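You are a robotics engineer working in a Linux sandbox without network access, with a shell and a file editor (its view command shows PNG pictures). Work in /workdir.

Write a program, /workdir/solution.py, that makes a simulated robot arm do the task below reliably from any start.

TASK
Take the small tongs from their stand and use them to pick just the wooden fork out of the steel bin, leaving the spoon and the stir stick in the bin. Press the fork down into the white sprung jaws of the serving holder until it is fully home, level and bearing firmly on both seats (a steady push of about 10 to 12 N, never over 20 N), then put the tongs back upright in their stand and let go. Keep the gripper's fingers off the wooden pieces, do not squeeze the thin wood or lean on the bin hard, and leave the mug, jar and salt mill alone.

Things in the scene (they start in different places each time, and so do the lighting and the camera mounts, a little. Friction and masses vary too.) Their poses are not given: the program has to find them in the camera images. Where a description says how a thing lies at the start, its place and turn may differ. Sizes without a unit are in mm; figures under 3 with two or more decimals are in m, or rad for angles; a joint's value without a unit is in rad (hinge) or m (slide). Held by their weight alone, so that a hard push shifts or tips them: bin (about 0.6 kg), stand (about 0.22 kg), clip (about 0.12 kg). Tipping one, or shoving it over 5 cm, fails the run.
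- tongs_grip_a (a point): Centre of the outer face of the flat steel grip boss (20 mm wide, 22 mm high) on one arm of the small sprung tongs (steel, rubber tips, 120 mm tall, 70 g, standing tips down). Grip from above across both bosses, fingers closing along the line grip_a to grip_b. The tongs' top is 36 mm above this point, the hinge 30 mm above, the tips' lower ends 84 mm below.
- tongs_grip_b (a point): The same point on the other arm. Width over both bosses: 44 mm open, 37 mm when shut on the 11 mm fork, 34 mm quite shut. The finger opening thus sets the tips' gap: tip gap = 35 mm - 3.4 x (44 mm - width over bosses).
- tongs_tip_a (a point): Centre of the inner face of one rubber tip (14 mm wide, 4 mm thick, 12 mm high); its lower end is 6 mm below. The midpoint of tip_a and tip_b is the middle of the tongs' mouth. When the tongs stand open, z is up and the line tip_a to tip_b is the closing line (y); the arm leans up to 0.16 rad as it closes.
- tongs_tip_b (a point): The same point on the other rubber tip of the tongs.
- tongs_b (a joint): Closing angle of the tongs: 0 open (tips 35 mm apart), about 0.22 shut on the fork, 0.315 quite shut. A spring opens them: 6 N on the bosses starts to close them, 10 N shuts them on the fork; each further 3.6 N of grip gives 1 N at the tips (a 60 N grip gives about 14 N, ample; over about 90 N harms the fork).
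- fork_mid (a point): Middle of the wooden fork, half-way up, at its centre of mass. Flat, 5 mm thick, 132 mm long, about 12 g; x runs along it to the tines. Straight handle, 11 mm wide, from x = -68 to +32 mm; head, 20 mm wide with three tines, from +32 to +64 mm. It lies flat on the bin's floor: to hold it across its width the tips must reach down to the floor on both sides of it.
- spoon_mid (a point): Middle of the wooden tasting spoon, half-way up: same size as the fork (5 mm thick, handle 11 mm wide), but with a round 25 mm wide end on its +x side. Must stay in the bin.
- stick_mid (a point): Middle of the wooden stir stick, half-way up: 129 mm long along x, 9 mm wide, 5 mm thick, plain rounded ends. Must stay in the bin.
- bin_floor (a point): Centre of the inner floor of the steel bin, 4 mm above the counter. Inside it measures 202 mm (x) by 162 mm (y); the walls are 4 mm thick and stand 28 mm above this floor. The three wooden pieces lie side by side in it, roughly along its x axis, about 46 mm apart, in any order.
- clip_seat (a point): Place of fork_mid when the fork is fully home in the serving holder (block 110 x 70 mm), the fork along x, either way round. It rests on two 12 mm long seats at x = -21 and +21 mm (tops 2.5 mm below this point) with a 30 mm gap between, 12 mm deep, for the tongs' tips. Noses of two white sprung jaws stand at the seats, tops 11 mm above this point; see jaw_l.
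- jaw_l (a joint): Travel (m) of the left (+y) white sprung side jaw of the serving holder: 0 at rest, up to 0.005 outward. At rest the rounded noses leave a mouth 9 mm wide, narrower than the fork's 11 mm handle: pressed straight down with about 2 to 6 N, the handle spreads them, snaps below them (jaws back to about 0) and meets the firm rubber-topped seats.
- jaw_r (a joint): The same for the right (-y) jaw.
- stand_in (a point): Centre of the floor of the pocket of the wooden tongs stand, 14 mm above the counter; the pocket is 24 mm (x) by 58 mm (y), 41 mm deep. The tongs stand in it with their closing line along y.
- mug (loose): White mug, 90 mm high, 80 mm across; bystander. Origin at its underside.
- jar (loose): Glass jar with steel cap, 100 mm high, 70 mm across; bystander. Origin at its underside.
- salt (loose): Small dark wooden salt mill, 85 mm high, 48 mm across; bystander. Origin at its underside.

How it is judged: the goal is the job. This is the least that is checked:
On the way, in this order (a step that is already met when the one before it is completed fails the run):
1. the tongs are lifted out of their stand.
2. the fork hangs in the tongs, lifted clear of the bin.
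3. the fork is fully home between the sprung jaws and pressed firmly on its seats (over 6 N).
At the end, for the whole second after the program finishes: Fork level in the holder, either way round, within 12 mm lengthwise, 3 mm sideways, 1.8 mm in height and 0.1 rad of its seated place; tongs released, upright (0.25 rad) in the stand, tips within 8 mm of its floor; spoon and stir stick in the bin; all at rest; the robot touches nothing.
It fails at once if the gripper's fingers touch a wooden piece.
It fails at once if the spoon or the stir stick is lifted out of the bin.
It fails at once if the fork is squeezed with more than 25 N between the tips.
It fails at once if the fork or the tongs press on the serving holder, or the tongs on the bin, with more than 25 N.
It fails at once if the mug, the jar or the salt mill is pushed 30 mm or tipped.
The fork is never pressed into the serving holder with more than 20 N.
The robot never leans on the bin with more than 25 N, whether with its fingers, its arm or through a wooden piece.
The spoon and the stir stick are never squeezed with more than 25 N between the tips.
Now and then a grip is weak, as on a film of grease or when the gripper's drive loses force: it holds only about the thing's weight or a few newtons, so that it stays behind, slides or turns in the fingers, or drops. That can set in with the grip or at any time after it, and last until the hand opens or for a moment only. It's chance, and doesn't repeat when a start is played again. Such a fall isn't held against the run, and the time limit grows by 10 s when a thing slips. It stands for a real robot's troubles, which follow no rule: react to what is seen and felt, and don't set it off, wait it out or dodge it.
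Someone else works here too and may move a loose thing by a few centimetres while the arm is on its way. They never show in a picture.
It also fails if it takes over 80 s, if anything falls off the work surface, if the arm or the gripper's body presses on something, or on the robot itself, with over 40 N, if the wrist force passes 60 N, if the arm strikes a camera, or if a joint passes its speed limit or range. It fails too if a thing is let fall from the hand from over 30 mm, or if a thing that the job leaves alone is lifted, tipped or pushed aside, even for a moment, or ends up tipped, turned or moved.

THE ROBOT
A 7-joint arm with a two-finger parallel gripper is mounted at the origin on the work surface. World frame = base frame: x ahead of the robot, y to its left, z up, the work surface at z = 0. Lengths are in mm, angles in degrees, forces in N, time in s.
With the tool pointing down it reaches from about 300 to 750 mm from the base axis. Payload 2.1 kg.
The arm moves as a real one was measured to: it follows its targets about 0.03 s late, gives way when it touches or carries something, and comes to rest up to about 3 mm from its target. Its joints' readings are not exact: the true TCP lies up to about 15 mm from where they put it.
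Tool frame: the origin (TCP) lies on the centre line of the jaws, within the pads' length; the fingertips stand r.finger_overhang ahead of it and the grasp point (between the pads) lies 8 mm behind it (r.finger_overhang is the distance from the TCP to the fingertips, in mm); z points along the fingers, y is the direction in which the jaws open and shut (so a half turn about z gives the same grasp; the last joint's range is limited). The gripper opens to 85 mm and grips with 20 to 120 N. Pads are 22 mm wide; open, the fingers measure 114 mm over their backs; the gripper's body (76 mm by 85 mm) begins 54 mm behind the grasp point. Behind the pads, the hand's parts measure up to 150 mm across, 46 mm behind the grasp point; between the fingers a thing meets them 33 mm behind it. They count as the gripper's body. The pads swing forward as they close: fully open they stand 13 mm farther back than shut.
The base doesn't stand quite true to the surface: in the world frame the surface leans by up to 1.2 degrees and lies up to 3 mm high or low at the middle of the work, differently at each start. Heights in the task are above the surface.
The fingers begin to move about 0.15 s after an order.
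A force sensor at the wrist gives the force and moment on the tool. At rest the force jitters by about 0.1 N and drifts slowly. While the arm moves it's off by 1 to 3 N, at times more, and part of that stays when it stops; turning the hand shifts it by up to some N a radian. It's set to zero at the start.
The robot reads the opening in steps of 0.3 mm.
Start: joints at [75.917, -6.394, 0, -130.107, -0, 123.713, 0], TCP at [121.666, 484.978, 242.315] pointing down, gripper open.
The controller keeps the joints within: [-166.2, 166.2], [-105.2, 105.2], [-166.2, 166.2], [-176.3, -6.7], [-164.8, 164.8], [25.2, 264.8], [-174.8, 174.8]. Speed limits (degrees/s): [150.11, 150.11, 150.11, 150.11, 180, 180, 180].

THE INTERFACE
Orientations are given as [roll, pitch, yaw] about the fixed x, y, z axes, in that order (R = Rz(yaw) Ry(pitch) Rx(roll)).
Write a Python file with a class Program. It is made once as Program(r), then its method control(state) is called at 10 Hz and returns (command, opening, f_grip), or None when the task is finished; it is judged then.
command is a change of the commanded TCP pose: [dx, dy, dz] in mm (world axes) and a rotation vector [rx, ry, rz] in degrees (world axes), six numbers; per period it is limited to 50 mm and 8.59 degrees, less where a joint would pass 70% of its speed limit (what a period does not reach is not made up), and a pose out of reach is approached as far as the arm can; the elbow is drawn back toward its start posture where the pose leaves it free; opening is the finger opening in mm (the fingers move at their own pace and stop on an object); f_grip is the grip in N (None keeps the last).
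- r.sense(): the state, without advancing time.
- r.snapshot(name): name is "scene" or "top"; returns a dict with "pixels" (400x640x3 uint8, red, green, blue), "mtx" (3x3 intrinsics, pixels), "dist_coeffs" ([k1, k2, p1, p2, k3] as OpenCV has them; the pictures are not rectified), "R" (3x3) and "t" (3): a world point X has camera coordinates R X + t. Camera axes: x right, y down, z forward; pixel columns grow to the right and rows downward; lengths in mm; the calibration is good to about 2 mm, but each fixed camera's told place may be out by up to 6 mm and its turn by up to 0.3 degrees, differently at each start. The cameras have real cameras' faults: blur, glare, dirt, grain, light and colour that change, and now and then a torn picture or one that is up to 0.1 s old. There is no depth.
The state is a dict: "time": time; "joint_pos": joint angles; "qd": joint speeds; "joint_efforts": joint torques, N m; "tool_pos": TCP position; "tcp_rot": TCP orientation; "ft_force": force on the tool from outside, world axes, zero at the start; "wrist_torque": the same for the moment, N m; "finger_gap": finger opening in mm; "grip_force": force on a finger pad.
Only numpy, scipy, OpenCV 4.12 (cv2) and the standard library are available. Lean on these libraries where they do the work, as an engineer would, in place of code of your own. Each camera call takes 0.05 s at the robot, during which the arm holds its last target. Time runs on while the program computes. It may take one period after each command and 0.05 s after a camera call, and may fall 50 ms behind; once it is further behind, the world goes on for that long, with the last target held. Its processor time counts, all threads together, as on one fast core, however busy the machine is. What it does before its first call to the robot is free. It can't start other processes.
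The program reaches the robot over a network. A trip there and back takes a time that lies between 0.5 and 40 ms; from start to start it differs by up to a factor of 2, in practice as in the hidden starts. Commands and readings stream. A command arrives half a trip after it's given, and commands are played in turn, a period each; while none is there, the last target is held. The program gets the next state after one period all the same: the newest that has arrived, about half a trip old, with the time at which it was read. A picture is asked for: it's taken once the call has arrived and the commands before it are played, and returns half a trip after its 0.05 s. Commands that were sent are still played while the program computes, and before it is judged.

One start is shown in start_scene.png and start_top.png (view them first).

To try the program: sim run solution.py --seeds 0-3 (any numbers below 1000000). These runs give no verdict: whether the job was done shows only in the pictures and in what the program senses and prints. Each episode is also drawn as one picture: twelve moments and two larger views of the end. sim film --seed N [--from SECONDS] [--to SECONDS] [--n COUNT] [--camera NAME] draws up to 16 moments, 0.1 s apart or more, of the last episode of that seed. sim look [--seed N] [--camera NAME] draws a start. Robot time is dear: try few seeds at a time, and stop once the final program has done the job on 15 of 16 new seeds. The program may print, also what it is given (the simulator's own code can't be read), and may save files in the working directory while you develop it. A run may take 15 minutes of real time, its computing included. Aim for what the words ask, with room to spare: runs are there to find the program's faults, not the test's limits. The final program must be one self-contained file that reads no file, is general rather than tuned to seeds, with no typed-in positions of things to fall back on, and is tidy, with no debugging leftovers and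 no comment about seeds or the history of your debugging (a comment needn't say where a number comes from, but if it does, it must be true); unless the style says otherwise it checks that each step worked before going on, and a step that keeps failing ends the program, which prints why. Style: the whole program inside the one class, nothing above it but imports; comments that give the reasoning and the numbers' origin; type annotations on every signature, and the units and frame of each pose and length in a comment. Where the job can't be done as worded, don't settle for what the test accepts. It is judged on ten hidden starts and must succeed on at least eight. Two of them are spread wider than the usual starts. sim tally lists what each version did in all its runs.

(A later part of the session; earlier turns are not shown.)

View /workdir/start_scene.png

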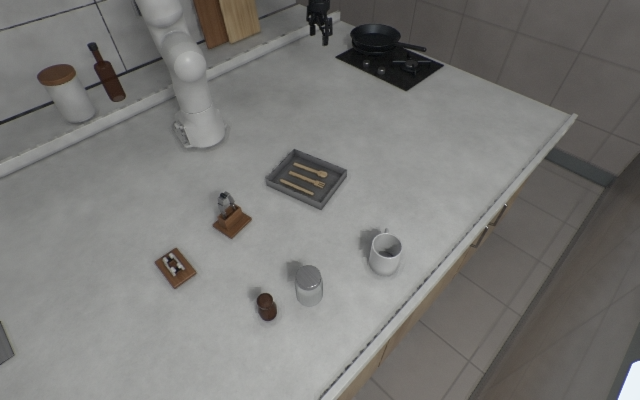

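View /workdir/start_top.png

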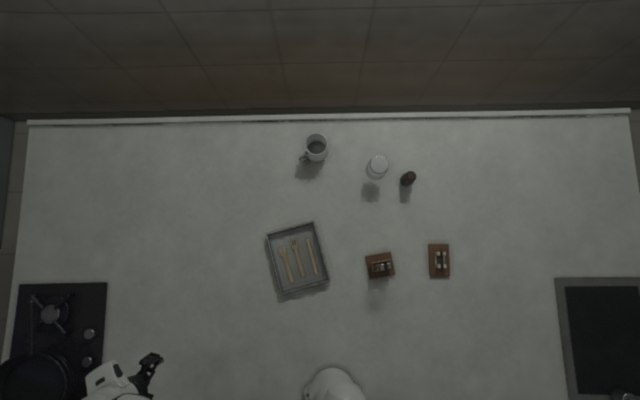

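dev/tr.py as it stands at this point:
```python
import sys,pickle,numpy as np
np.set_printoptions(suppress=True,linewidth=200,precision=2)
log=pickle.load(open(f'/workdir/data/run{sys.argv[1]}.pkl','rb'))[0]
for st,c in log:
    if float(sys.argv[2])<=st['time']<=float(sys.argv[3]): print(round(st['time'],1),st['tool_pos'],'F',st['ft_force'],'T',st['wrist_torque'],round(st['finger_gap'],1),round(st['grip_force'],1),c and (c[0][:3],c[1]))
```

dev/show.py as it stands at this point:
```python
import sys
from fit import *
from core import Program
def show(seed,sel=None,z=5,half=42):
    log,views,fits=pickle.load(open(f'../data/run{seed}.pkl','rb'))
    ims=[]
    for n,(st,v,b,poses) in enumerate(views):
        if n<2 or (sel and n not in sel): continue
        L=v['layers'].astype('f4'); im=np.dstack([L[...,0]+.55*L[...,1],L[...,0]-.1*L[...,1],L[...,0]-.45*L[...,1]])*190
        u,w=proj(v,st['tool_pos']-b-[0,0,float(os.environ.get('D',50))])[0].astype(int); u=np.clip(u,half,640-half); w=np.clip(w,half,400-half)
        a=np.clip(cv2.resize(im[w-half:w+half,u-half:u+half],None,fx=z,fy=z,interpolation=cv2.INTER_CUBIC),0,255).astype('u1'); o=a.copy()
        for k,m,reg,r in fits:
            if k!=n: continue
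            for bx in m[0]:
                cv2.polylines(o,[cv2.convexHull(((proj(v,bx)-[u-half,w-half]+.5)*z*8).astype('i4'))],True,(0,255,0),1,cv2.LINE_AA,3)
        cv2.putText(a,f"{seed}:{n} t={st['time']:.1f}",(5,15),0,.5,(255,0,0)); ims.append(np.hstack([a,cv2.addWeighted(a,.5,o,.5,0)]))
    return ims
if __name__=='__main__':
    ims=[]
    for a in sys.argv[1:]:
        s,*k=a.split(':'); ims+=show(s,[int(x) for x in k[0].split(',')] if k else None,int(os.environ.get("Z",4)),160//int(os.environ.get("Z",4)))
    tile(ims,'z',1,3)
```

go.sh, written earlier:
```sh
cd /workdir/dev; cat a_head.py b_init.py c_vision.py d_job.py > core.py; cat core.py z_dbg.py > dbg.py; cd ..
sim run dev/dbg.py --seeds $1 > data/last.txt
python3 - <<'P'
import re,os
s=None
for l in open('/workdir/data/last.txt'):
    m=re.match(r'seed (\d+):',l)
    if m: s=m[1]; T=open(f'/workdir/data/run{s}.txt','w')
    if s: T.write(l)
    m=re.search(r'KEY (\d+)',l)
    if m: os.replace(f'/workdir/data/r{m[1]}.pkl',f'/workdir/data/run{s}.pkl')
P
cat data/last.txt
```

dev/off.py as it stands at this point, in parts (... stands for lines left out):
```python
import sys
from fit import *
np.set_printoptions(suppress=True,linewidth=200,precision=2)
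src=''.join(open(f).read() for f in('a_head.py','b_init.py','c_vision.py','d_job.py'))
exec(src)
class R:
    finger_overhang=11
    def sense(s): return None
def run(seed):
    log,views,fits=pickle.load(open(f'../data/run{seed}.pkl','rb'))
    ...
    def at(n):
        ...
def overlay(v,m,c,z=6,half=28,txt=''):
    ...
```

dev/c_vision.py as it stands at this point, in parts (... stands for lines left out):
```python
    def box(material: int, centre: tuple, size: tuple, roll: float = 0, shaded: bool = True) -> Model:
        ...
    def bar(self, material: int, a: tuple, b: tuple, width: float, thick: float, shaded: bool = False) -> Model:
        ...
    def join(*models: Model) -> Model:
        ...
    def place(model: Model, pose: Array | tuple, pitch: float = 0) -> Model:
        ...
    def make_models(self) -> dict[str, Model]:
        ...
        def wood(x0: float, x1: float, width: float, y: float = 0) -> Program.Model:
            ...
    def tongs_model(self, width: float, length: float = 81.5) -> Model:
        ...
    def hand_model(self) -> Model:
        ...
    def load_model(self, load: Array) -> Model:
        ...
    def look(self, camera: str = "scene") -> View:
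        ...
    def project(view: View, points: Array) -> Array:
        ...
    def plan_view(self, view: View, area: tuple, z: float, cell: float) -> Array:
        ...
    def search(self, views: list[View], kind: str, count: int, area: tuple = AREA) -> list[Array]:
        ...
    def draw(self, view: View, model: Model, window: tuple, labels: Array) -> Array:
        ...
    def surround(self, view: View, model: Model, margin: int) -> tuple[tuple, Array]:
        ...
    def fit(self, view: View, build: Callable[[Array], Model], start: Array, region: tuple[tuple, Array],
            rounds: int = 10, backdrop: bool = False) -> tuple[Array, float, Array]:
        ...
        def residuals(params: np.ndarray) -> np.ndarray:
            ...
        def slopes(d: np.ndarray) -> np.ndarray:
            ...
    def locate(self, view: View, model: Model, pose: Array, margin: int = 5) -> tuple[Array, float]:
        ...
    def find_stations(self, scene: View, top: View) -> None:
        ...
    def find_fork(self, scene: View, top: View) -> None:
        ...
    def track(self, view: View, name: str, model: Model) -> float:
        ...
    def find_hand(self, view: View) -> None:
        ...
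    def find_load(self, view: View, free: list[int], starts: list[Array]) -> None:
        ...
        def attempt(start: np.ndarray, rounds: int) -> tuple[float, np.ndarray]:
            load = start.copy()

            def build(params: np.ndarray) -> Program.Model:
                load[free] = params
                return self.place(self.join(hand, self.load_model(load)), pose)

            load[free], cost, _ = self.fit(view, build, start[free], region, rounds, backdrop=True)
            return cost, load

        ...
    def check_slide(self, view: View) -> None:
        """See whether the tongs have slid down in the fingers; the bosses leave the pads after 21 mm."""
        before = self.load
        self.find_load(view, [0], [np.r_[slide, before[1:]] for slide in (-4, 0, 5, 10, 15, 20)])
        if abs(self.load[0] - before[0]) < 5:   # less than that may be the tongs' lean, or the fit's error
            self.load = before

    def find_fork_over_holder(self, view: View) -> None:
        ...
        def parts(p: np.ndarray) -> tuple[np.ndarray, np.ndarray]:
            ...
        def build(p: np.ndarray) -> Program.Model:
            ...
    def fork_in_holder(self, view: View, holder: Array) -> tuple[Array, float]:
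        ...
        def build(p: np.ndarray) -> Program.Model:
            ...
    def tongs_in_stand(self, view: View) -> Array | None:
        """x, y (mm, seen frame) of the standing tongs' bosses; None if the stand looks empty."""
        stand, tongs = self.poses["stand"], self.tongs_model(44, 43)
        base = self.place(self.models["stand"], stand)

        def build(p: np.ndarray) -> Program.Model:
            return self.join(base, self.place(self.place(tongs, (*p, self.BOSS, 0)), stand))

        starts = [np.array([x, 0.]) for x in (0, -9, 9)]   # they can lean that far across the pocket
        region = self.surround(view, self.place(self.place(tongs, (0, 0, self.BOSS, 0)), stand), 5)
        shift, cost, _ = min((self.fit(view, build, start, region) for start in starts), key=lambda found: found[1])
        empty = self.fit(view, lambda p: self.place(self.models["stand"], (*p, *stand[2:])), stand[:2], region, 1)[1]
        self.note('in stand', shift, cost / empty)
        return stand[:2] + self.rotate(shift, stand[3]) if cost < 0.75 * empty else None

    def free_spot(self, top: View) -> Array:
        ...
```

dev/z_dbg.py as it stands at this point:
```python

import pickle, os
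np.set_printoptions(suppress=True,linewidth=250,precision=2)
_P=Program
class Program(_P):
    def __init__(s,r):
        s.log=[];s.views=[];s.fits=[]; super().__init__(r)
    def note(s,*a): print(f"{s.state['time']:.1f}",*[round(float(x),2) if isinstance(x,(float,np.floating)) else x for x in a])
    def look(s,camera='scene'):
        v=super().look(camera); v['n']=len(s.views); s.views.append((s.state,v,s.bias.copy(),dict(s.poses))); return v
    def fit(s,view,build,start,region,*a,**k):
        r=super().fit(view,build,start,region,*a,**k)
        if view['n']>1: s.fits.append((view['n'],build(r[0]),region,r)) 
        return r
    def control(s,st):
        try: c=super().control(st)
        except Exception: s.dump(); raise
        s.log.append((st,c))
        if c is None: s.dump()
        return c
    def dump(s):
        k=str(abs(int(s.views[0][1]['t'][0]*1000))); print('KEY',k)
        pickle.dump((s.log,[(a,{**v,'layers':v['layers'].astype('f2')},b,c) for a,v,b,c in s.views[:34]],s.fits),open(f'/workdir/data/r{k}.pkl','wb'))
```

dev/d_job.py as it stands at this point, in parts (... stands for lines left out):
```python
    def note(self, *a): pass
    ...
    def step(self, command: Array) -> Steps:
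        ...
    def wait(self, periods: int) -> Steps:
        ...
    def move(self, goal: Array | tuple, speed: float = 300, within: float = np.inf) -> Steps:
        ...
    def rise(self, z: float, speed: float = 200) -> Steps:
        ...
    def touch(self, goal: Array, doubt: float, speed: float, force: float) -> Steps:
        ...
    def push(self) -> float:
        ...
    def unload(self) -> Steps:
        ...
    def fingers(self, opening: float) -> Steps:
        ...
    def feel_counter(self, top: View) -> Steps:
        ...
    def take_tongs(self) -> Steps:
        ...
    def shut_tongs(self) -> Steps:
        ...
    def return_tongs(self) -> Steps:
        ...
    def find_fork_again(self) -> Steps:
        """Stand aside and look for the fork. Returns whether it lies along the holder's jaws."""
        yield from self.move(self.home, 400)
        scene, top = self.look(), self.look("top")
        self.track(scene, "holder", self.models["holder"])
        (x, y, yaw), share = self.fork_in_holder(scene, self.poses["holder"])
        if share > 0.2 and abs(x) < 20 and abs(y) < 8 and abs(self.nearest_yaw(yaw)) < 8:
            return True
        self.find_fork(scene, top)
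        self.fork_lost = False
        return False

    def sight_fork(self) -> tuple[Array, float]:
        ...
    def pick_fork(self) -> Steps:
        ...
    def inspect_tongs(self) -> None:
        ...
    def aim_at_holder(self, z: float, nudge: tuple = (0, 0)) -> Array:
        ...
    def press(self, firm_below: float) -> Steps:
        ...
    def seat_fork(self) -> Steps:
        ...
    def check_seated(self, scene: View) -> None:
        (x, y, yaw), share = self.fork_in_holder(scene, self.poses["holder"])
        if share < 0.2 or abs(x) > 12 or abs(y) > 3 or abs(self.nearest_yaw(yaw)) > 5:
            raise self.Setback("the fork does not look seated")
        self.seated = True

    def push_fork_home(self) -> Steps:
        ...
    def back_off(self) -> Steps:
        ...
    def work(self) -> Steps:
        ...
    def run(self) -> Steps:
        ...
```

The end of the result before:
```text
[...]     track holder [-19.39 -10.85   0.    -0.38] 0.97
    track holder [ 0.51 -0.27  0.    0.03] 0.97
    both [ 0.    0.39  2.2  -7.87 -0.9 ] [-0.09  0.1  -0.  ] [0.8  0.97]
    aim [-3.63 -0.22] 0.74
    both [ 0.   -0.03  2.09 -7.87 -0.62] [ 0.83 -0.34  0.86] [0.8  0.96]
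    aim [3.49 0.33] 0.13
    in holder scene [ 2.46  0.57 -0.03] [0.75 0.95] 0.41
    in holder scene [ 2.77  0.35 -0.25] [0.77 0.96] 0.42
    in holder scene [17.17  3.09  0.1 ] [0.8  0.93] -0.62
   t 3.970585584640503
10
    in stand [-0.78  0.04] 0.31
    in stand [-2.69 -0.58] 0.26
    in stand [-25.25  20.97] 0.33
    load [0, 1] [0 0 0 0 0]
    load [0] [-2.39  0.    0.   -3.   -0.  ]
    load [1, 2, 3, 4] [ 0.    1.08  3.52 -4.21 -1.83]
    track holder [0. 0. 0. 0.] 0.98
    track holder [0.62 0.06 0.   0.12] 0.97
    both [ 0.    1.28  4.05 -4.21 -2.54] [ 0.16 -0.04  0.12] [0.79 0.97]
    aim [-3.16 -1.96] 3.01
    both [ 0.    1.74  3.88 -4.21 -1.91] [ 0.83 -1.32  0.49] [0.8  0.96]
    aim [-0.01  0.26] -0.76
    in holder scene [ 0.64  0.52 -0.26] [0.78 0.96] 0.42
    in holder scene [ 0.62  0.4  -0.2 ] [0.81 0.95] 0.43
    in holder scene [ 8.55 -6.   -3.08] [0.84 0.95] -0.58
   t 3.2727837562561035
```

```bash
cd /workdir/dev; python3 - <<'E'
s=open('c_vision.py').read()
s=s.replace("load = start.copy()","load = start.astype(float)")
s=s.replace("if abs(self.load[0] - before[0]) < 5:","if abs(self.load[0] - before[0]) < 7:")
s=s.replace('''        shift, cost, _ = min((self.fit(view, build, start, region) for start in starts), key=lambda found: found[1])
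''','''        shift, cost, _ = min((self.fit(view, build, start, region, 5) for start in starts), key=lambda found: found[1])
''').replace("if cost < 0.75 * empty else None","if cost < 0.7 * empty and all(abs(shift) < (17, 11)) else None")
open('c_vision.py','w').write(s)
s=open('z_dbg.py').read()
s=s.replace("s.bias.copy()","s.biases[s.site].copy()").replace("if view['n']>1:","if view['n']>1 and (len(a)<1 or a[0]>2):")
s=s.replace("    def note(s,*a): print(","    def note(s,*a):\n        if a[0]!='load' or 1: print(")
open('z_dbg.py','w').write(s)
E
sed -i 's/share < 0.2 or/share < 0.1 or/; s/share > 0.2 and/share > 0.1 and/' d_job.py
bash go.sh 12-19 | grep -v "0.0 {\| hand \|drawn"
```

```text
seed 12: ran (52.23 s, 3.3 s of it while the program computed)
  peaks (forces smoothed over 0.04 s; joint_speed as a share of its limit): {'wrist_N': 10.1, 'joint_speed': 0.54}
  printed:
    3.4 track stand [0. 0. 0. 0.] 0.99
    6.6 counter {'stand': array([0.  , 0.  , 5.94])}
    8.4 track stand [0. 0. 0. 0.] 0.99
    15.6 load [0, 1] [-1.68 -1.42  0.    0.    0.  ]
    17.1 fork [ 1.23 -0.3   0.    0.35] 0.97
    20.7 height 2.13
    21.5 fork [-0.58  0.41  0.    0.35] 0.96
    23.1 height 0.1
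    24.2 gap 35.56
    25.4 load [0] [ 3.79 -1.42  0.   -3.5   0.  ]
    25.4 load [1, 2, 3, 4] [ 0.    1.72 -3.73 -1.81  0.43]
    28.2 load [0] [-5.15  1.72 -3.73 -1.81  0.43]
    28.2 track holder [-0.01 -0.05  0.   -0.05] 0.93
    29.3 track holder [ 0.35 -1.02  0.    0.01] 0.96
    29.3 both [ 0.    2.98  0.64 -1.81  0.35] [ 0.01  0.54 -0.04] [0.71 0.97]
    29.3 both [ 0.    2.98  0.64 -1.81  0.35] [-0. -0. -0.] [0.7  0.97]
    29.3 aim [ 0.98 -3.89] -0.34
    31.6 height -2.38
    32.2 both [ 0.    0.51  0.27 -1.81 -0.1 ] [-0.21  0.66 -0.81] [0.8  0.93]
    32.2 aim [2.22 0.72] -0.36
    37.4 pressed True 11.29 10.94
    40.9 in holder scene [ 2.56  0.14 -0.42] [0.79 0.96] 0.36
    42.1 load [0] [-2.43  0.51  0.27 -1.81 -0.1 ]
    42.1 track stand [ 0.49  0.37  0.   -0.04] 0.98
    42.9 load [0] [-3.    0.51  0.27 -1.81 -0.1 ]
    42.9 track stand [0. 0. 0. 0.] 0.98
    42.9 load [1, 2] [ 0.    1.85 -0.01 -1.81 -0.1 ]
    48.0 floor 0.09
    50.6 in stand [ 0.5  -1.96] 0.27
    Done: the fork is seated and the tongs are back in their stand.
    KEY 442452
seed 13: ran (52.13 s, 3.91 s of it while the program computed)
  peaks (forces smoothed over 0.04 s; joint_speed as a share of its limit): {'wrist_N': 11.07, 'joint_speed': 0.48}; upsets: ['clip was moved 32 mm at 4.2 s']
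  printed:
    3.6 track stand [-0.04  0.04  0.   -0.08] 0.98
    6.7 counter {'stand': array([0.  , 0.  , 6.96])}
    8.5 track stand [-0.02  0.01  0.   -0.01] 0.98
    15.3 load [0, 1] [ 1.76 -2.37  0.    0.    0.  ]
    16.6 fork [ 0.35 -0.58  0.    0.33] 0.94
    19.6 height -2.78
    20.5 fork [-0.54  0.54  0.    0.06] 0.92
    21.9 height -0.07
    22.9 gap 35.56
    24.1 load [0] [ 4.42 -2.37  0.   -3.5   0.  ]
    24.1 load [1, 2, 3, 4] [ 0.    2.44 -3.61 -1.53 -0.6 ]
    26.8 load [0] [ 0.61  2.44 -3.61 -1.53 -0.6 ]
    26.8 track holder [-17.3  -26.25   0.    -1.04] 0.91
    28.6 track holder [ 1.03 -0.96  0.    1.34] 0.91
    28.6 both [ 0.    2.29  2.09 -1.53 -1.11] [-0.36  0.11 -0.2 ] [0.76 0.95]
    28.6 both [ 0.    2.29  2.09 -1.53 -1.11] [0. 0. 0.] [0.76 0.95]
    28.6 aim [ 2.76 -5.9 ] 2.33
    31.2 height -1.17
    31.9 both [ 0.    2.91  1.91 -1.53 -0.72] [-0.54  0.15 -0.2 ] [0.78 0.92]
    31.9 aim [-0.79 -0.06] -0.58
    37.1 pressed True 11.98 10.94
    40.5 in holder scene [ 1.86 -0.11 -0.12] [0.78 0.95] 0.31
    41.9 load [0] [ 0.02  2.91  1.91 -1.53 -0.72]
    41.9 track stand [ 0.01  0.    0.   -0.  ] 0.98
    42.8 load [0] [ 0.    2.91  1.91 -1.53 -0.72]
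    42.8 track stand [ 0.01 -0.    0.    0.  ] 0.98
    42.8 load [1, 2] [ 0.    1.4   0.74 -1.53 -0.72]
    47.8 floor 0.58
    50.5 in stand [ 1.61 -3.88] 0.25
    Done: the fork is seated and the tongs are back in their stand.
    KEY 441081
seed 14: ran (75.75 s, 4.56 s of it while the program computed)
  peaks (forces smoothed over 0.04 s; joint_speed as a share of its limit): {'wrist_N': 10.01, 'joint_speed': 0.52}
  printed:
    3.3 track stand [-0.43  0.01  0.    0.21] 0.97
    6.6 counter {'stand': array([0. , 0. , 4.3])}
    8.4 track stand [ 0.56 -0.18  0.    0.  ] 0.97
    15.0 load [0, 1] [10.37 -0.51  0.    0.    0.  ]
    Setback at 15.0 s: the tongs have slid down in my fingers.
    17.5 load [0] [ 0.   -0.51  0.    0.    0.  ]
    17.5 track stand [ 1.04  0.16  0.   -0.39] 0.98
    18.6 load [0] [-2.15 -0.51  0.    0.    0.  ]
    18.6 track stand [ 0.04 -0.02  0.   -0.12] 0.98
    18.6 load [1, 2] [0.   1.89 5.49 0.   0.  ]
    23.2 floor 0.72
    25.7 track stand [-1.24 -0.53  0.    0.51] 0.96
    25.7 in stand [-2.34  1.73] 0.51
    32.4 load [0, 1] [7.93 1.99 0.   0.   0.  ]
    33.7 fork [ 0.26  0.34  0.   -0.24] 0.98
    38.0 height 7.62
    38.8 fork [-0.  0.  0.  0.] 0.98
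    40.2 height 0.09
    41.4 gap 35.56
    42.5 load [0] [ 6.11  1.99  0.   -3.5   0.  ]
    42.5 load [1, 2, 3, 4] [ 7.93  1.7   2.33 -2.6  -0.69]
    44.8 load [0] [ 2.63  1.7   2.33 -2.6  -0.69]
    44.8 track holder [-0. -0.  0.  0.] 0.95
    46.0 track holder [ 0.34 -0.17  0.   -0.22] 0.94
    46.0 both [ 7.93 -2.01 -2.53 -2.6  -1.08] [-0.07 -0.    0.2 ] [0.89 0.98]
    46.0 both [ 7.93 -1.99 -2.55 -2.6  -1.08] [ 0.02 -0.02 -0.03] [0.88 0.98]
    46.0 aim [4.3  5.15] 1.19
    49.5 height 6.68
    50.3 both [ 7.93 -1.99 -2.54 -2.6  -1.08] [ 0. -0. -0.] [0.85 0.96]
    50.3 aim [-5.11  0.8 ] -0.09
    51.0 both [ 7.93 -2.06 -2.43 -2.6  -1.26] [-0.05  0.05  0.08] [0.88 0.97]
    51.0 aim [0.42 0.14] 0.27
    56.0 pressed True 11.3 10.93
    59.4 in holder scene [3.7  0.41 0.36] [0.76 0.96] 0.31
    60.8 load [0] [ 4.44 -2.06 -2.43 -2.6  -1.26]
    60.8 track stand [ 2.08 -1.15  0.   -0.73] 0.98
    61.6 load [0] [ 5.24 -2.06 -2.43 -2.6  -1.26]
    61.6 track stand [-0.24 -0.82  0.   -0.11] 0.97
    61.6 load [1, 2] [ 7.93 -2.85  4.37 -2.6  -1.26]
    Setback at 64.1 s: the tongs missed the pocket.
    66.0 load [0] [ 9.98 -2.85  0.   -2.6  -1.26]
    66.0 track stand [0.14 0.65 0.   0.4 ] 0.98
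    66.8 load [0] [ 5.   -2.85  0.   -2.6  -1.26]
    66.8 track stand [0. 0. 0. 0.] 0.97
    66.8 load [1, 2] [ 7.93 -2.95  7.43 -2.6  -1.26]
    Setback at 69.3 s: the tongs missed the pocket.
    71.2 load [0] [ 9.32 -2.95  0.   -2.6  -1.26]
    71.2 track stand [ 0.22  0.11  0.   -0.51] 0.98
    72.0 load [0] [ 8.02 -2.95  0.   -2.6  -1.26]
    72.0 track stand [ 0.56 -0.95  0.    0.34] 0.97
    72.0 load [1, 2] [ 7.93 -0.12  6.46 -2.6  -1.26]
    Setback at 74.4 s: the tongs missed the pocket.
    Giving up: three times the tongs missed the pocket.
    KEY 440170
seed 15: ran (49.47 s, 3.31 s of it while the program computed)
  peaks (forces smoothed over 0.04 s; joint_speed as a share of its limit): {'wrist_N': 10.79, 'joint_speed': 0.52}
  printed:
    3.8 track stand [-0.01 -0.01  0.    0.  ] 0.98
    7.3 counter {'stand': array([0.  , 0.  , 1.13])}
    9.1 track stand [-0. -0.  0.  0.] 0.98
    16.0 load [0, 1] [-1.36 -3.64  0.    0.    0.  ]
    17.4 fork [0.05 0.2  0.   0.08] 0.99
    20.1 height -5.22
    21.1 fork [0. 0. 0. 0.] 0.98
    22.5 height -0.1
    23.5 gap 35.56
    24.7 load [0] [ 5.06 -3.64  0.   -3.5   0.  ]
    24.7 load [1, 2, 3, 4] [ 0.    0.49 -4.48  0.66 -0.49]
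    27.1 load [0] [-5.94  0.49 -4.48  0.66 -0.49]
    27.1 track holder [0.02 0.   0.   0.01] 0.97
    28.2 track holder [ 0.45 -0.11  0.    0.08] 0.94
    28.2 both [ 0.    2.59  0.58  0.66 -2.01] [-0.34  0.28  0.03] [0.89 0.97]
    28.2 both [ 0.    2.59  0.58  0.66 -2.01] [ 0. -0.  0.] [0.89 0.97]
    28.2 aim [ 1.48 -5.49] 2.31
    34.5 pressed True 13.81 10.86
    37.9 in holder scene [ 0.53 -0.33 -0.25] [0.92 0.98] 0.48
    39.3 load [0] [-0.98  2.59  0.58  0.66 -2.01]
    39.3 track stand [ 1.25 -1.92  0.   -0.37] 0.98
    40.1 load [0] [-3.7   2.59  0.58  0.66 -2.01]
    40.1 track stand [-0.07  0.43  0.   -0.58] 0.99
    40.1 load [1, 2] [ 0.   -0.46  5.23  0.66 -2.01]
    45.2 floor 0.09
    47.8 in stand [ 1.97 -3.76] 0.25
    Done: the fork is seated and the tongs are back in their stand.
    KEY 450385
seed 16: ran (51.79 s, 3.62 s of it while the program computed)
  peaks (forces smoothed over 0.04 s; joint_speed as a share of its limit): {'wrist_N': 10.33, 'joint_speed': 0.48}; upsets: ['clip was moved 20 mm at 4.0 s']
  printed:
    3.5 track stand [-0.12  0.59  0.   -0.39] 0.97
    6.5 counter {'stand': array([0.  , 0.  , 7.89])}
    8.3 track stand [-0.01  0.02  0.    0.03] 0.97
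    15.4 load [0, 1] [ 4.45 -3.25  0.    0.    0.  ]
    16.9 fork [0.16 0.18 0.   0.03] 0.99
    20.4 height 0.32
    21.2 fork [-0.59  0.39  0.    0.01] 0.98
    22.7 height -0.01
    23.8 gap 35.56
    25.0 load [0] [ 5.64 -3.25  0.   -3.5   0.  ]
    25.0 load [1, 2, 3, 4] [ 0.    0.27 -5.42 -1.68  0.67]
    27.4 load [0] [-4.29  0.27 -5.42 -1.68  0.67]
    27.4 track holder [19.54 -3.6   0.    0.02] 0.97
    29.0 track holder [-0.14 -0.14  0.    0.24] 0.95
    29.0 both [ 0.    2.22 -1.22 -1.68  1.17] [ 0.1  -0.06  0.05] [0.8  0.96]
    29.0 both [ 0.    2.22 -1.22 -1.68  1.17] [-0. -0. -0.] [0.81 0.96]
    29.0 aim [-0.72 -3.72] -0.69
    31.4 height -2.48
    31.9 both [ 0.    1.62 -1.42 -1.68  0.86] [ 0.27 -0.15 -0.5 ] [0.78 0.95]
    31.9 aim [ 1.4  -0.54] -0.29
    37.1 pressed True 11.42 10.77
    40.5 in holder scene [ 0.5  -0.   -0.12] [0.81 0.97] 0.42
    41.7 load [0] [ 0.53  1.62 -1.42 -1.68  0.86]
    41.7 track stand [ 0.76 -1.41  0.   -0.29] 0.97
    42.5 load [0] [-3.55  1.62 -1.42 -1.68  0.86]
    42.5 track stand [-0.35  0.23  0.    0.53] 0.96
    42.5 load [1, 2] [ 0.    1.03 -1.56 -1.68  0.86]
    47.6 floor 0.23
    50.2 in stand [-0.05 -2.23] 0.32
    Done: the fork is seated and the tongs are back in their stand.
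    KEY 457278
seed 17: ran (51.27 s, 2.73 s of it while the program computed)
  peaks (forces smoothed over 0.04 s; joint_speed as a share of its limit): {'wrist_N': 11.42, 'joint_speed': 0.48}
  printed:
    3.8 track stand [0. 0. 0. 0.] 0.94
    7.2 counter {'stand': array([0.  , 0.  , 2.76])}
    9.0 track stand [0. 0. 0. 0.] 0.94
    15.7 load [0, 1] [-0.23 -0.05  0.    0.    0.  ]
    17.0 fork [ 0.71 -0.4   0.   -0.01] 0.95
    19.9 height -3.62
    20.8 fork [ 0.01  0.09  0.   -0.03] 0.95
    22.2 height -0.07
    23.2 gap 35.56
    24.4 load [0] [ 1.2  -0.05  0.   -3.5   0.  ]
    24.4 load [1, 2, 3, 4] [ 0.    2.45 -1.02 -1.85  0.27]
    26.5 load [0] [-1.71  2.45 -1.02 -1.85  0.27]
    26.5 track holder [0. 0. 0. 0.] 0.94
    27.7 track holder [ 0.83 -0.59  0.    0.68] 0.94
    27.7 both [ 0.    3.47  2.07 -1.85 -0.29] [-0.18  0.4   0.22] [0.77 0.97]
    27.7 both [ 0.    3.46  2.07 -1.85 -0.29] [ 0. -0.  0.] [0.77 0.97]
    27.7 aim [ 2.17 -2.76] 1.35
    30.6 height 1.33
    31.4 both [ 0.    3.7   1.98 -1.85 -0.  ] [ 0.71 -0.09  0.57] [0.79 0.94]
    31.4 aim [-1.18  0.58] 0.17
    36.5 pressed True 11.56 10.94
    39.9 in holder scene [ 0.64  0.19 -0.43] [0.79 0.94] 0.27
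    41.2 load [0] [-0.86  3.7   1.98 -1.85 -0.  ]
    41.2 track stand [0. 0. 0. 0.] 0.93
    42.0 load [0] [-0.58  3.7   1.98 -1.85 -0.  ]
    42.0 track stand [0. 0. 0. 0.] 0.93
    42.0 load [1, 2] [ 0.    3.84  1.66 -1.85 -0.  ]
    47.1 floor 0.06
    49.7 in stand [ 0.96 -2.01] 0.23
    Done: the fork is seated and the tongs are back in their stand.
    KEY 436284
seed 18: ran (52.21 s, 3.54 s of it while the program computed)
  peaks (forces smoothed over 0.04 s; joint_speed as a share of its limit): {'wrist_N': 10.12, 'joint_speed': 0.53}; upsets: ['clip was moved 35 mm at 26.4 s']
  printed:
    3.8 track stand [-0. -0.  0. -0.] 0.95
    7.0 counter {'stand': array([0.  , 0.  , 5.06])}
    8.8 track stand [-0.23 -0.28  0.   -0.06] 0.95
    15.6 load [0, 1] [-3.18  0.21  0.    0.    0.  ]
    16.9 fork [0.07 0.14 0.   0.01] 0.98
    19.9 height -1.61
    20.7 fork [ 0.5   0.34  0.   -0.38] 0.97
    22.2 height 0.02
    23.4 gap 35.56
    24.6 load [0] [-0.1   0.21  0.   -3.5   0.  ]
    24.6 load [1, 2, 3, 4] [ 0.   -1.43 -0.3  -2.12 -0.04]
    27.0 load [0] [-4.   -1.43 -0.3  -2.12 -0.04]
    27.0 track holder [29.92 16.53  0.   -0.34] 0.94
    29.0 track holder [ 0.16 -0.01  0.    0.02] 0.93
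    29.0 both [ 0.   -0.    3.41 -2.12 -0.19] [0.93 0.34 0.07] [0.82 0.94]
    29.0 both [ 0.   -0.    3.41 -2.12 -0.19] [0. 0. 0.] [0.82 0.94]
    29.0 aim [ 1.68 -2.5 ] 0.33
    31.6 height -0.31
    32.3 both [ 0.    0.79  2.16 -2.12 -0.89] [ 0.23 -0.39  0.17] [0.79 0.93]
    32.3 aim [-0.76  0.96] 0.86
    37.6 pressed True 11.49 10.91
    41.1 in holder scene [ 1.74 -0.33 -0.08] [0.77 0.95] 0.33
    42.3 load [0] [-2.43  0.79  2.16 -2.12 -0.89]
    42.3 track stand [ 1.08  0.07  0.   -0.19] 0.96
    43.1 load [0] [-3.71  0.79  2.16 -2.12 -0.89]
    43.1 track stand [-1.09  0.78  0.    0.18] 0.95
    43.1 load [1, 2] [ 0.    2.6   1.45 -2.12 -0.89]
    48.2 floor 0.01
    50.7 in stand [ 0.2  -0.73] 0.54
    Done: the fork is seated and the tongs are back in their stand.
    KEY 411303
seed 19: ran (51.34 s, 2.56 s of it while the program computed)
  peaks (forces smoothed over 0.04 s; joint_speed as a share of its limit): {'wrist_N': 10.28, 'joint_speed': 0.51}
  printed:
    3.6 track stand [0. 0. 0. 0.] 0.99
    7.0 counter {'stand': array([0.  , 0.  , 3.02])}
    8.8 track stand [0. 0. 0. 0.] 0.99
    15.6 load [0, 1] [0.57 0.46 0.   0.   0.  ]
    16.9 fork [-0.01 -0.05  0.   -0.03] 0.99
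    19.5 height -6.01
    20.4 fork [0. 0. 0. 0.] 0.98
    22.0 height 0.0
    23.1 gap 35.56
    24.3 load [0] [ 2.89  0.46  0.   -3.5  -0.  ]
    24.3 load [1, 2, 3, 4] [ 0.    3.51 -2.7  -0.82 -0.04]
    26.9 load [0] [-1.51  3.51 -2.7  -0.82 -0.04]
    26.9 track holder [0. 0. 0. 0.] 0.95
    28.1 track holder [ 0.72 -1.09  0.   -0.06] 0.94
    28.1 both [ 0.    5.22  1.87 -0.82 -0.29] [-0.3   0.58 -0.06] [0.73 0.96]
    28.1 both [ 0.    4.3   2.02 -0.82 -0.34] [-0.16  0.06  0.07] [0.72 0.96]
    28.1 aim [ 2.31 -4.49] 0.32
    30.9 height 1.57
    31.6 both [ 0.    4.42  1.2  -0.82  0.29] [ 0.68 -0.29  0.26] [0.79 0.96]
    31.6 aim [-1.63  1.57] -0.37
    36.6 pressed True 10.15 10.9
    40.1 in holder scene [ 0.05 -0.36 -0.14] [0.83 0.98] 0.45
    41.5 load [0] [-0.06  4.42  1.2  -0.82  0.29]
    41.5 track stand [ 0.56 -0.18  0.    0.06] 0.99
    42.3 load [0] [ 1.    4.42  1.2  -0.82  0.29]
    42.3 track stand [ 0.  0.  0. -0.] 0.99
    42.3 load [1, 2] [ 0.    4.25  1.   -0.82  0.29]
    47.4 floor 0.86
    49.9 in stand [ 0.61 -2.14] 0.29
    Done: the fork is seated and the tongs are back in their stand.
    KEY 433080
8 run
```

```bash
cd /workdir/dev; python3 tr.py 14 62.3 64.6; echo; python3 tr.py 12 44.3 46.4;echo; python3 tr.py 15 29.2 33.2; grep -h "hand" ../data/run14.txt;  Z=6 D=50 python3 show.py 14:4,5,6,7,8,9,10,17,18,19 15:7,10
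```

View /workdir/pics/z.png

```text
62.4 [595.96  -0.49 159.15] F [ 0.08 -0.55 -2.07] T [-0.02 -0.07 -0.  ] 32.8 60.1 (array([0., 0., 0.]), 20)
62.5 [597.22   0.54 161.56] F [ 0.48 -0.31 -0.14] T [ 0.05 -0.08  0.  ] 32.8 60.1 (array([ 0.51, -0.07, -0.17]), 20)
62.6 [596.99   0.86 162.66] F [ 0.07  0.29 -0.82] T [ 0.05 -0.02  0.01] 32.8 60.1 (array([ 0.51, -0.07, -0.17]), 20)
62.7 [596.92   0.08 162.51] F [ 0.05 -0.14 -0.85] T [ 0.02 -0.04 -0.  ] 32.8 60.1 (array([0., 0., 0.]), 20)
62.8 [596.91  -0.24 162.47] F [-0.04 -0.21 -0.89] T [ 0.   -0.04  0.01] 32.8 60.1 (array([0., 0., 0.]), 20)
62.9 [596.9    0.14 162.45] F [ 0.23 -0.08 -0.68] T [ 0.03 -0.03 -0.  ] 32.8 60.1 (array([ 0.67,  0.13, -0.61]), 20)
63.0 [596.92   0.42 162.37] F [ 0.17  0.05 -0.79] T [ 0.02 -0.03 -0.  ] 32.8 60.1 (array([ 0.67,  0.13, -0.61]), 20)
63.1 [597.47   0.37 161.83] F [-0.08 -0.15 -0.75] T [ 0.02 -0.04  0.  ] 32.8 60.1 (array([0., 0., 0.]), 20)
63.2 [597.84   0.29 160.97] F [ 0.05  0.07 -0.92] T [ 0.01 -0.05  0.01] 32.8 60.1 (array([0., 0., 0.]), 20)
63.3 [597.87   0.37 160.88] F [ 0.03  0.08 -0.95] T [ 0.02 -0.05  0.01] 32.8 60.1 (array([ 0. ,  0. , -2.5]), 20)
63.4 [597.88   0.47 160.53] F [-0.13 -0.02 -0.42] T [ 0.02 -0.04  0.  ] 32.8 60.1 (array([ 0. ,  0. , -2.5]), 20)
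63.5 [598.07   0.43 158.1 ] F [-0.24 -0.02 -0.4 ] T [ 0.02 -0.04  0.01] 32.8 60.1 (array([ 0. ,  0. , -2.5]), 20)
63.6 [598.24   0.38 154.54] F [-0.07 -0.05 -1.06] T [ 0.02 -0.04 -0.  ] 32.8 60.1 (array([ 0. ,  0. , -2.5]), 20)
63.7 [598.26   0.38 151.93] F [-0.19 -0.14 -0.18] T [ 0.02 -0.03 -0.  ] 32.8 60.1 (array([ 0. ,  0. , -2.5]), 20)
63.8 [598.19   0.43 150.01] F [ 0.06 -0.12 -0.5 ] T [ 0.03 -0.02  0.01] 32.8 60.1 (array([ 0. ,  0. , -2.5]), 20)
63.9 [598.13   0.43 147.63] F [-0.18  0.23 -0.84] T [ 0.02 -0.03 -0.01] 32.8 60.1 (array([ 0. ,  0. , -2.5]), 20)
64.0 [598.16   0.41 144.84] F [-0.11  0.19 -0.87] T [ 0.01 -0.04  0.  ] 32.8 60.1 (array([ 0. ,  0. , -2.5]), 20)
64.1 [598.56   0.49 143.51] F [-1.4  -0.11  4.27] T [-0.02  0.49  0.  ] 32.8 60.3 (array([0., 0., 0.]), 20)
64.2 [598.55   0.49 143.49] F [-1.66  0.06  4.58] T [0.04 0.54 0.  ] 32.8 60.3 (array([0., 0., 0.]), 20)
64.3 [598.54   0.48 143.48] F [-1.61 -0.01  4.74] T [ 0.04  0.54 -0.  ] 32.8 60.3 (array([0.  , 0.  , 2.89]), 20)
64.4 [598.61   0.49 143.69] F [-1.24 -0.14  1.45] T [ 0.03  0.41 -0.  ] 32.8 60.3 (array([0.  , 0.  , 8.22]), 20)
64.5 [599.34   0.4  145.83] F [-0.33  0.17 -2.36] T [ 0.02 -0.05  0.  ] 32.8 60.1 (array([ 0. ,  0. , 12.3]), 20)
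64.6 [600.05   0.31 155.94] F [ 0.37 -0.27 -1.64] T [ 0.02 -0.05  0.  ] 32.8 60.1 (array([ 0.  ,  0.  , 14.51]), 20)

44.3 [605.63 -22.71 156.05] F [-0.31  0.54 -0.49] T [ 0.01 -0.05  0.01] 32.8 60.6 (array([ 0.65,  0.21, -0.6 ]), 20)
44.4 [606.16 -22.59 155.52] F [-0.23  0.17 -0.43] T [ 0.02 -0.05  0.01] 32.8 60.6 (array([0., 0., 0.]), 20)
44.5 [606.52 -22.62 154.68] F [-0.18  0.6  -0.36] T [ 0.01 -0.07  0.02] 32.8 60.6 (array([0., 0., 0.]), 20)
44.6 [606.54 -22.61 154.59] F [-0.14  0.71 -0.23] T [ 0.01 -0.07  0.02] 32.8 60.6 (array([ 0. ,  0. , -2.5]), 20)
44.7 [606.54 -22.51 154.22] F [-0.16  0.85  0.01] T [ 0.02 -0.05  0.02] 32.8 60.6 (array([ 0. ,  0. , -2.5]), 20)
44.8 [606.72 -22.52 151.77] F [ 0.1   0.69 -0.43] T [ 0.01 -0.07  0.01] 32.8 60.6 (array([ 0. ,  0. , -2.5]), 20)
44.9 [606.89 -22.59 148.21] F [-0.1   0.75 -0.36] T [-0.   -0.05  0.02] 32.8 60.6 (array([ 0. ,  0. , -2.5]), 20)
45.0 [606.92 -22.6  145.6 ] F [-0.03  0.82 -0.6 ] T [ 0.   -0.05  0.01] 32.8 60.6 (array([ 0. ,  0. , -2.5]), 20)
45.1 [606.85 -22.55 143.68] F [-0.1   0.7  -0.03] T [ 0.01 -0.05  0.01] 32.8 60.6 (array([ 0. ,  0. , -2.5]), 20)
45.2 [606.79 -22.53 141.31] F [-0.05  0.39  0.21] T [ 0.01 -0.06  0.01] 32.8 60.6 (array([ 0. ,  0. , -2.5]), 20)
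45.3 [606.82 -22.56 138.51] F [-0.79  0.41 -0.22] T [ 0.01 -0.07  0.02] 32.8 60.6 (array([ 0. ,  0. , -2.5]), 20)
45.4 [606.86 -22.57 135.92] F [-0.29  0.41 -0.07] T [ 0.01 -0.06  0.01] 32.8 60.6 (array([ 0,  0, -5]), 20)
45.5 [606.78 -22.54 132.85] F [0.23 0.77 0.26] T [ 0.01 -0.07  0.01] 32.8 60.6 (array([ 0,  0, -5]), 20)
45.6 [606.61 -22.5  127.4 ] F [-0.71  0.47 -0.22] T [ 0.02 -0.06  0.02] 32.8 60.6 (array([ 0,  0, -5]), 20)
45.7 [606.7  -22.52 121.35] F [-0.56  0.04 -0.41] T [ 0.03 -0.07  0.01] 32.8 60.6 (array([ 0,  0, -5]), 20)
45.8 [606.83 -22.55 116.48] F [ 0.02  0.51 -0.51] T [ 0.02 -0.05  0.01] 32.8 60.6 (array([0., 0., 0.]), np.float64(34.0))
45.9 [606.93 -22.55 113.49] F [-0.22  0.39 -1.01] T [ 0.04 -0.06  0.02] 32.8 60.6 (array([0., 0., 0.]), np.float64(35.74))
46.0 [607.25 -22.54 113.85] F [-0.36  0.44 -0.26] T [ 0.03 -0.06  0.02] 33.9 20.3 (array([0., 0., 0.]), np.float64(37.480000000000004))
46.1 [607.4  -22.52 114.18] F [-0.2   0.3  -0.35] T [ 0.03 -0.06  0.03] 35.6 13.9 (array([0., 0., 0.]), np.float64(39.22))
46.2 [607.4  -22.54 114.18] F [-0.33  0.2  -0.41] T [ 0.03 -0.04  0.02] 37.5 8.7 (array([0., 0., 0.]), np.float64(40.96))
46.3 [607.4  -22.54 114.17] F [-0.23  0.31 -0.26] T [ 0.03 -0.05  0.02] 39.2 6.9 (array([0., 0., 0.]), 42.7)

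29.2 [ 529.8  -267.12  131.33] F [-0.04 -1.23 -1.09] T [ 0.01 -0.03 -0.02] 35.6 59.8 (array([0., 0., 0.]), 20)
29.3 [ 530.82 -268.32  128.07] F [ 0.15 -1.13 -1.57] T [ 0.01 -0.03 -0.02] 35.6 59.8 (array([0., 0., 0.]), 20)
29.4 [ 532.17 -267.87  130.  ] F [ 0.66 -0.49 -0.42] T [ 0.03 -0.06 -0.02] 35.6 59.8 (array([-0.1 , -0.08, -0.8 ]), 20)
29.5 [ 532.17 -267.65  130.79] F [ 0.49 -0.56 -0.42] T [ 0.04 -0.04 -0.01] 35.6 59.8 (array([-0.1 , -0.15, -0.8 ]), 20)
29.6 [ 531.19 -267.91  130.05] F [ 0.06 -0.85 -0.51] T [ 0.03 -0.01 -0.02] 35.6 59.8 (array([ 0.2 , -0.07, -0.8 ]), 20)
29.7 [ 530.77 -267.94  129.37] F [ 0.15 -0.98 -0.28] T [ 0.04 -0.03 -0.02] 35.6 59.8 (array([ 0.3 , -0.06, -0.8 ]), 20)
29.8 [ 530.94 -267.6   128.58] F [ 0.41 -0.67 -0.15] T [ 0.04 -0.04 -0.02] 35.6 59.8 (array([ 0.27, -0.16, -0.8 ]), 20)
29.9 [ 531.22 -267.53  127.62] F [ 0.1  -0.46 -0.36] T [ 0.04 -0.04 -0.02] 35.6 59.8 (array([ 0.19, -0.18, -0.8 ]), 20)
30.0 [ 531.23 -267.79  126.66] F [ 0.27 -0.44 -0.16] T [ 0.05 -0.04 -0.02] 35.6 59.8 (array([ 0.19, -0.1 , -0.8 ]), 20)
30.1 [ 531.34 -268.04  125.92] F [ 0.33 -0.47 -0.26] T [ 0.03 -0.03 -0.02] 35.6 59.8 (array([ 0.15, -0.03, -0.8 ]), 20)
30.2 [ 531.57 -268.04  125.19] F [ 0.39 -0.49 -0.28] T [ 0.03 -0.03 -0.02] 35.6 59.8 (array([ 0.08, -0.03, -0.8 ]), 20)
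30.3 [ 531.74 -267.97  124.37] F [ 0.4  -0.65 -0.07] T [ 0.04 -0.04 -0.03] 35.6 59.8 (array([ 0.03, -0.05, -0.8 ]), 20)
30.4 [ 531.81 -268.06  123.55] F [ 0.28 -0.54 -0.43] T [ 0.04 -0.04 -0.01] 35.6 59.8 (array([ 0.01, -0.02, -0.8 ]), 20)
30.5 [ 531.84 -268.18  122.79] F [ 0.17 -0.66 -0.33] T [ 0.03 -0.03 -0.02] 35.6 59.8 (array([ 0.  ,  0.01, -0.8 ]), 20)
30.6 [ 531.9  -268.22  122.05] F [ 0.23 -0.77 -0.27] T [ 0.03 -0.03 -0.02] 35.6 59.8 (array([-0.01,  0.02, -0.8 ]), 20)
30.7 [ 532.   -268.19  121.28] F [ 0.24 -0.54 -0.15] T [ 0.05 -0.03 -0.02] 35.6 59.8 (array([-0.04,  0.02, -0.8 ]), 20)
30.8 [ 532.06 -268.21  120.51] F [ 0.19 -0.71 -0.37] T [ 0.03 -0.04 -0.02] 35.6 59.8 (array([-0.06,  0.02, -0.8 ]), 20)
30.9 [ 532.11 -268.26  119.78] F [ 0.3  -0.62  0.32] T [ 0.08 -0.02 -0.02] 35.6 59.8 (array([-0.08,  0.04, -0.8 ]), 20)
31.0 [ 532.15 -268.13  119.26] F [ 0.11 -0.04  0.55] T [ 0.16  0.02 -0.02] 35.6 59.8 (array([-0.09, -0.  , -0.8 ]), 20)
31.1 [ 532.19 -268.02  118.78] F [0.2  0.11 0.65] T [ 0.13  0.   -0.02] 35.6 59.9 (array([-0.1 , -0.04, -0.8 ]), 20)
31.2 [ 532.2  -268.24  118.11] F [ 0.31 -0.18  0.79] T [ 0.1  -0.03 -0.02] 35.6 59.9 (array([-0.1 ,  0.03, -0.8 ]), 20)
31.3 [ 532.08 -268.33  117.23] F [ 0.49 -0.46  0.86] T [ 0.1  -0.04 -0.03] 35.6 59.9 (array([-0.07,  0.06, -0.8 ]), 20)
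31.4 [ 531.97 -268.24  116.23] F [ 0.29 -0.29  0.44] T [ 0.06 -0.05 -0.02] 35.6 59.9 (array([-0.03,  0.03, -0.8 ]), 20)
31.5 [ 531.89 -268.19  115.26] F [ 0.44 -0.62  0.36] T [ 0.07 -0.06 -0.03] 35.6 59.9 (array([-0.01,  0.02, -0.8 ]), 20)
31.6 [ 531.85 -268.2   114.44] F [ 0.23 -0.57  0.03] T [ 0.05 -0.04 -0.03] 35.6 59.9 (array([-0.  ,  0.02, -0.8 ]), 20)
31.7 [ 531.84 -268.2   113.71] F [ 0.25 -0.46  0.17] T [ 0.07 -0.04 -0.03] 35.6 59.9 (array([ 0.01,  0.02, -0.8 ]), 20)
31.8 [ 531.83 -268.16  112.93] F [ 0.4  -0.35  0.45] T [ 0.05 -0.05 -0.02] 35.6 59.9 (array([ 0.01,  0.01, -0.8 ]), 20)
31.9 [ 531.83 -268.15  112.09] F [ 0.36 -0.54  0.33] T [ 0.07 -0.02 -0.03] 35.6 59.9 (array([ 0.01,  0.  , -0.8 ]), 20)
32.0 [ 531.84 -268.14  111.28] F [ 0.43 -0.45  0.15] T [ 0.06 -0.03 -0.04] 35.6 59.9 (array([ 0. ,  0. , -0.8]), 20)
32.1 [ 531.83 -268.13  110.45] F [ 0.7  -0.22  0.19] T [ 0.05 -0.02 -0.02] 35.6 59.9 (array([ 0.01, -0.  , -0.8 ]), 20)
32.2 [ 531.8  -268.12  109.52] F [ 0.57 -0.49 -0.23] T [ 0.04 -0.03 -0.03] 35.6 59.8 (array([ 0.02, -0.  , -0.8 ]), 20)
32.3 [ 531.77 -268.13  108.53] F [ 0.35 -0.57 -0.81] T [ 0.03 -0.04 -0.03] 35.6 59.8 (array([ 0.02, -0.  , -0.8 ]), 20)
32.4 [ 531.8  -268.16  107.69] F [ 0.32 -0.58 -0.67] T [ 0.03 -0.03 -0.03] 35.6 59.8 (array([ 0.02,  0.01, -0.8 ]), 20)
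32.5 [ 531.88 -268.15  107.46] F [-0.01 -0.18  1.1 ] T [ 0.06  0.1  -0.01] 35.6 60.0 (array([-0.01,  0.01, -0.8 ]), 20)
32.6 [ 531.87 -268.15  107.4 ] F [-0.15 -0.12  2.2 ] T [ 0.14  0.15 -0.01] 35.6 60.0 (array([0., 0., 0.]), 20)
32.7 [ 531.87 -268.15  107.38] F [-0.22 -0.07  2.45] T [ 0.16  0.18 -0.02] 35.6 60.1 (array([ 0. ,  0. , -0.7]), 20)
32.8 [ 531.88 -268.15  107.33] F [-0.33  0.14  3.54] T [ 0.19  0.24 -0.02] 35.6 60.2 (array([ 0. ,  0. , -0.7]), 20)
32.9 [ 531.89 -268.14  107.26] F [-0.63  0.23  4.64] T [ 0.23  0.3  -0.02] 35.6 60.3 (array([ 0. ,  0. , -0.7]), 20)
33.0 [ 531.91 -268.14  107.21] F [-0.75  0.49  5.9 ] T [ 0.29  0.4  -0.01] 35.6 60.4 (array([ 0.  ,  0.  , -0.63]), 20)
33.1 [ 531.92 -268.13  107.15] F [-1.04  0.53  7.15] T [ 0.33  0.48 -0.01] 35.6 60.5 (array([ 0.  ,  0.  , -0.48]), 20)
    8.4 hand [ 9.08 -4.08  4.3 ] 0.85
    15.0 hand [ 7.92 -3.32  4.3 ] 0.91
    17.5 hand [ 7.58 -3.26  4.3 ] 0.91
    18.6 hand [ 9.74 -3.95  4.3 ] 0.9
    25.7 hand [ 7.78 -3.07  4.3 ] 0.76
    32.4 hand [ 7.39 -3.25  4.3 ] 0.9
    33.7 hand [ 8.78 -3.72  4.3 ] 0.87
    38.8 hand [ 5.24  1.88 -3.32] 0.84
    42.5 hand [ 3.11  3.59 -3.42] 0.92
    44.8 hand [ 5.86 -3.76  4.3 ] 0.84
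    46.0 hand [ 6.7  -4.49  4.3 ] 0.86
    50.3 hand [ 3.07 -2.12 -2.38] 0.84
    51.0 hand [ 3.17 -1.86 -2.38] 0.82
    60.8 hand [ 7.88 -3.45  4.3 ] 0.89
    61.6 hand [11.97 -5.67  4.3 ] 0.91
    66.0 hand [ 7.09 -2.46  4.3 ] 0.89
    66.8 hand [11.45 -5.2   4.3 ] 0.89
    71.2 hand [ 6.9  -2.22  4.3 ] 0.91
    72.0 hand [12.26 -5.45  4.3 ] 0.89
```

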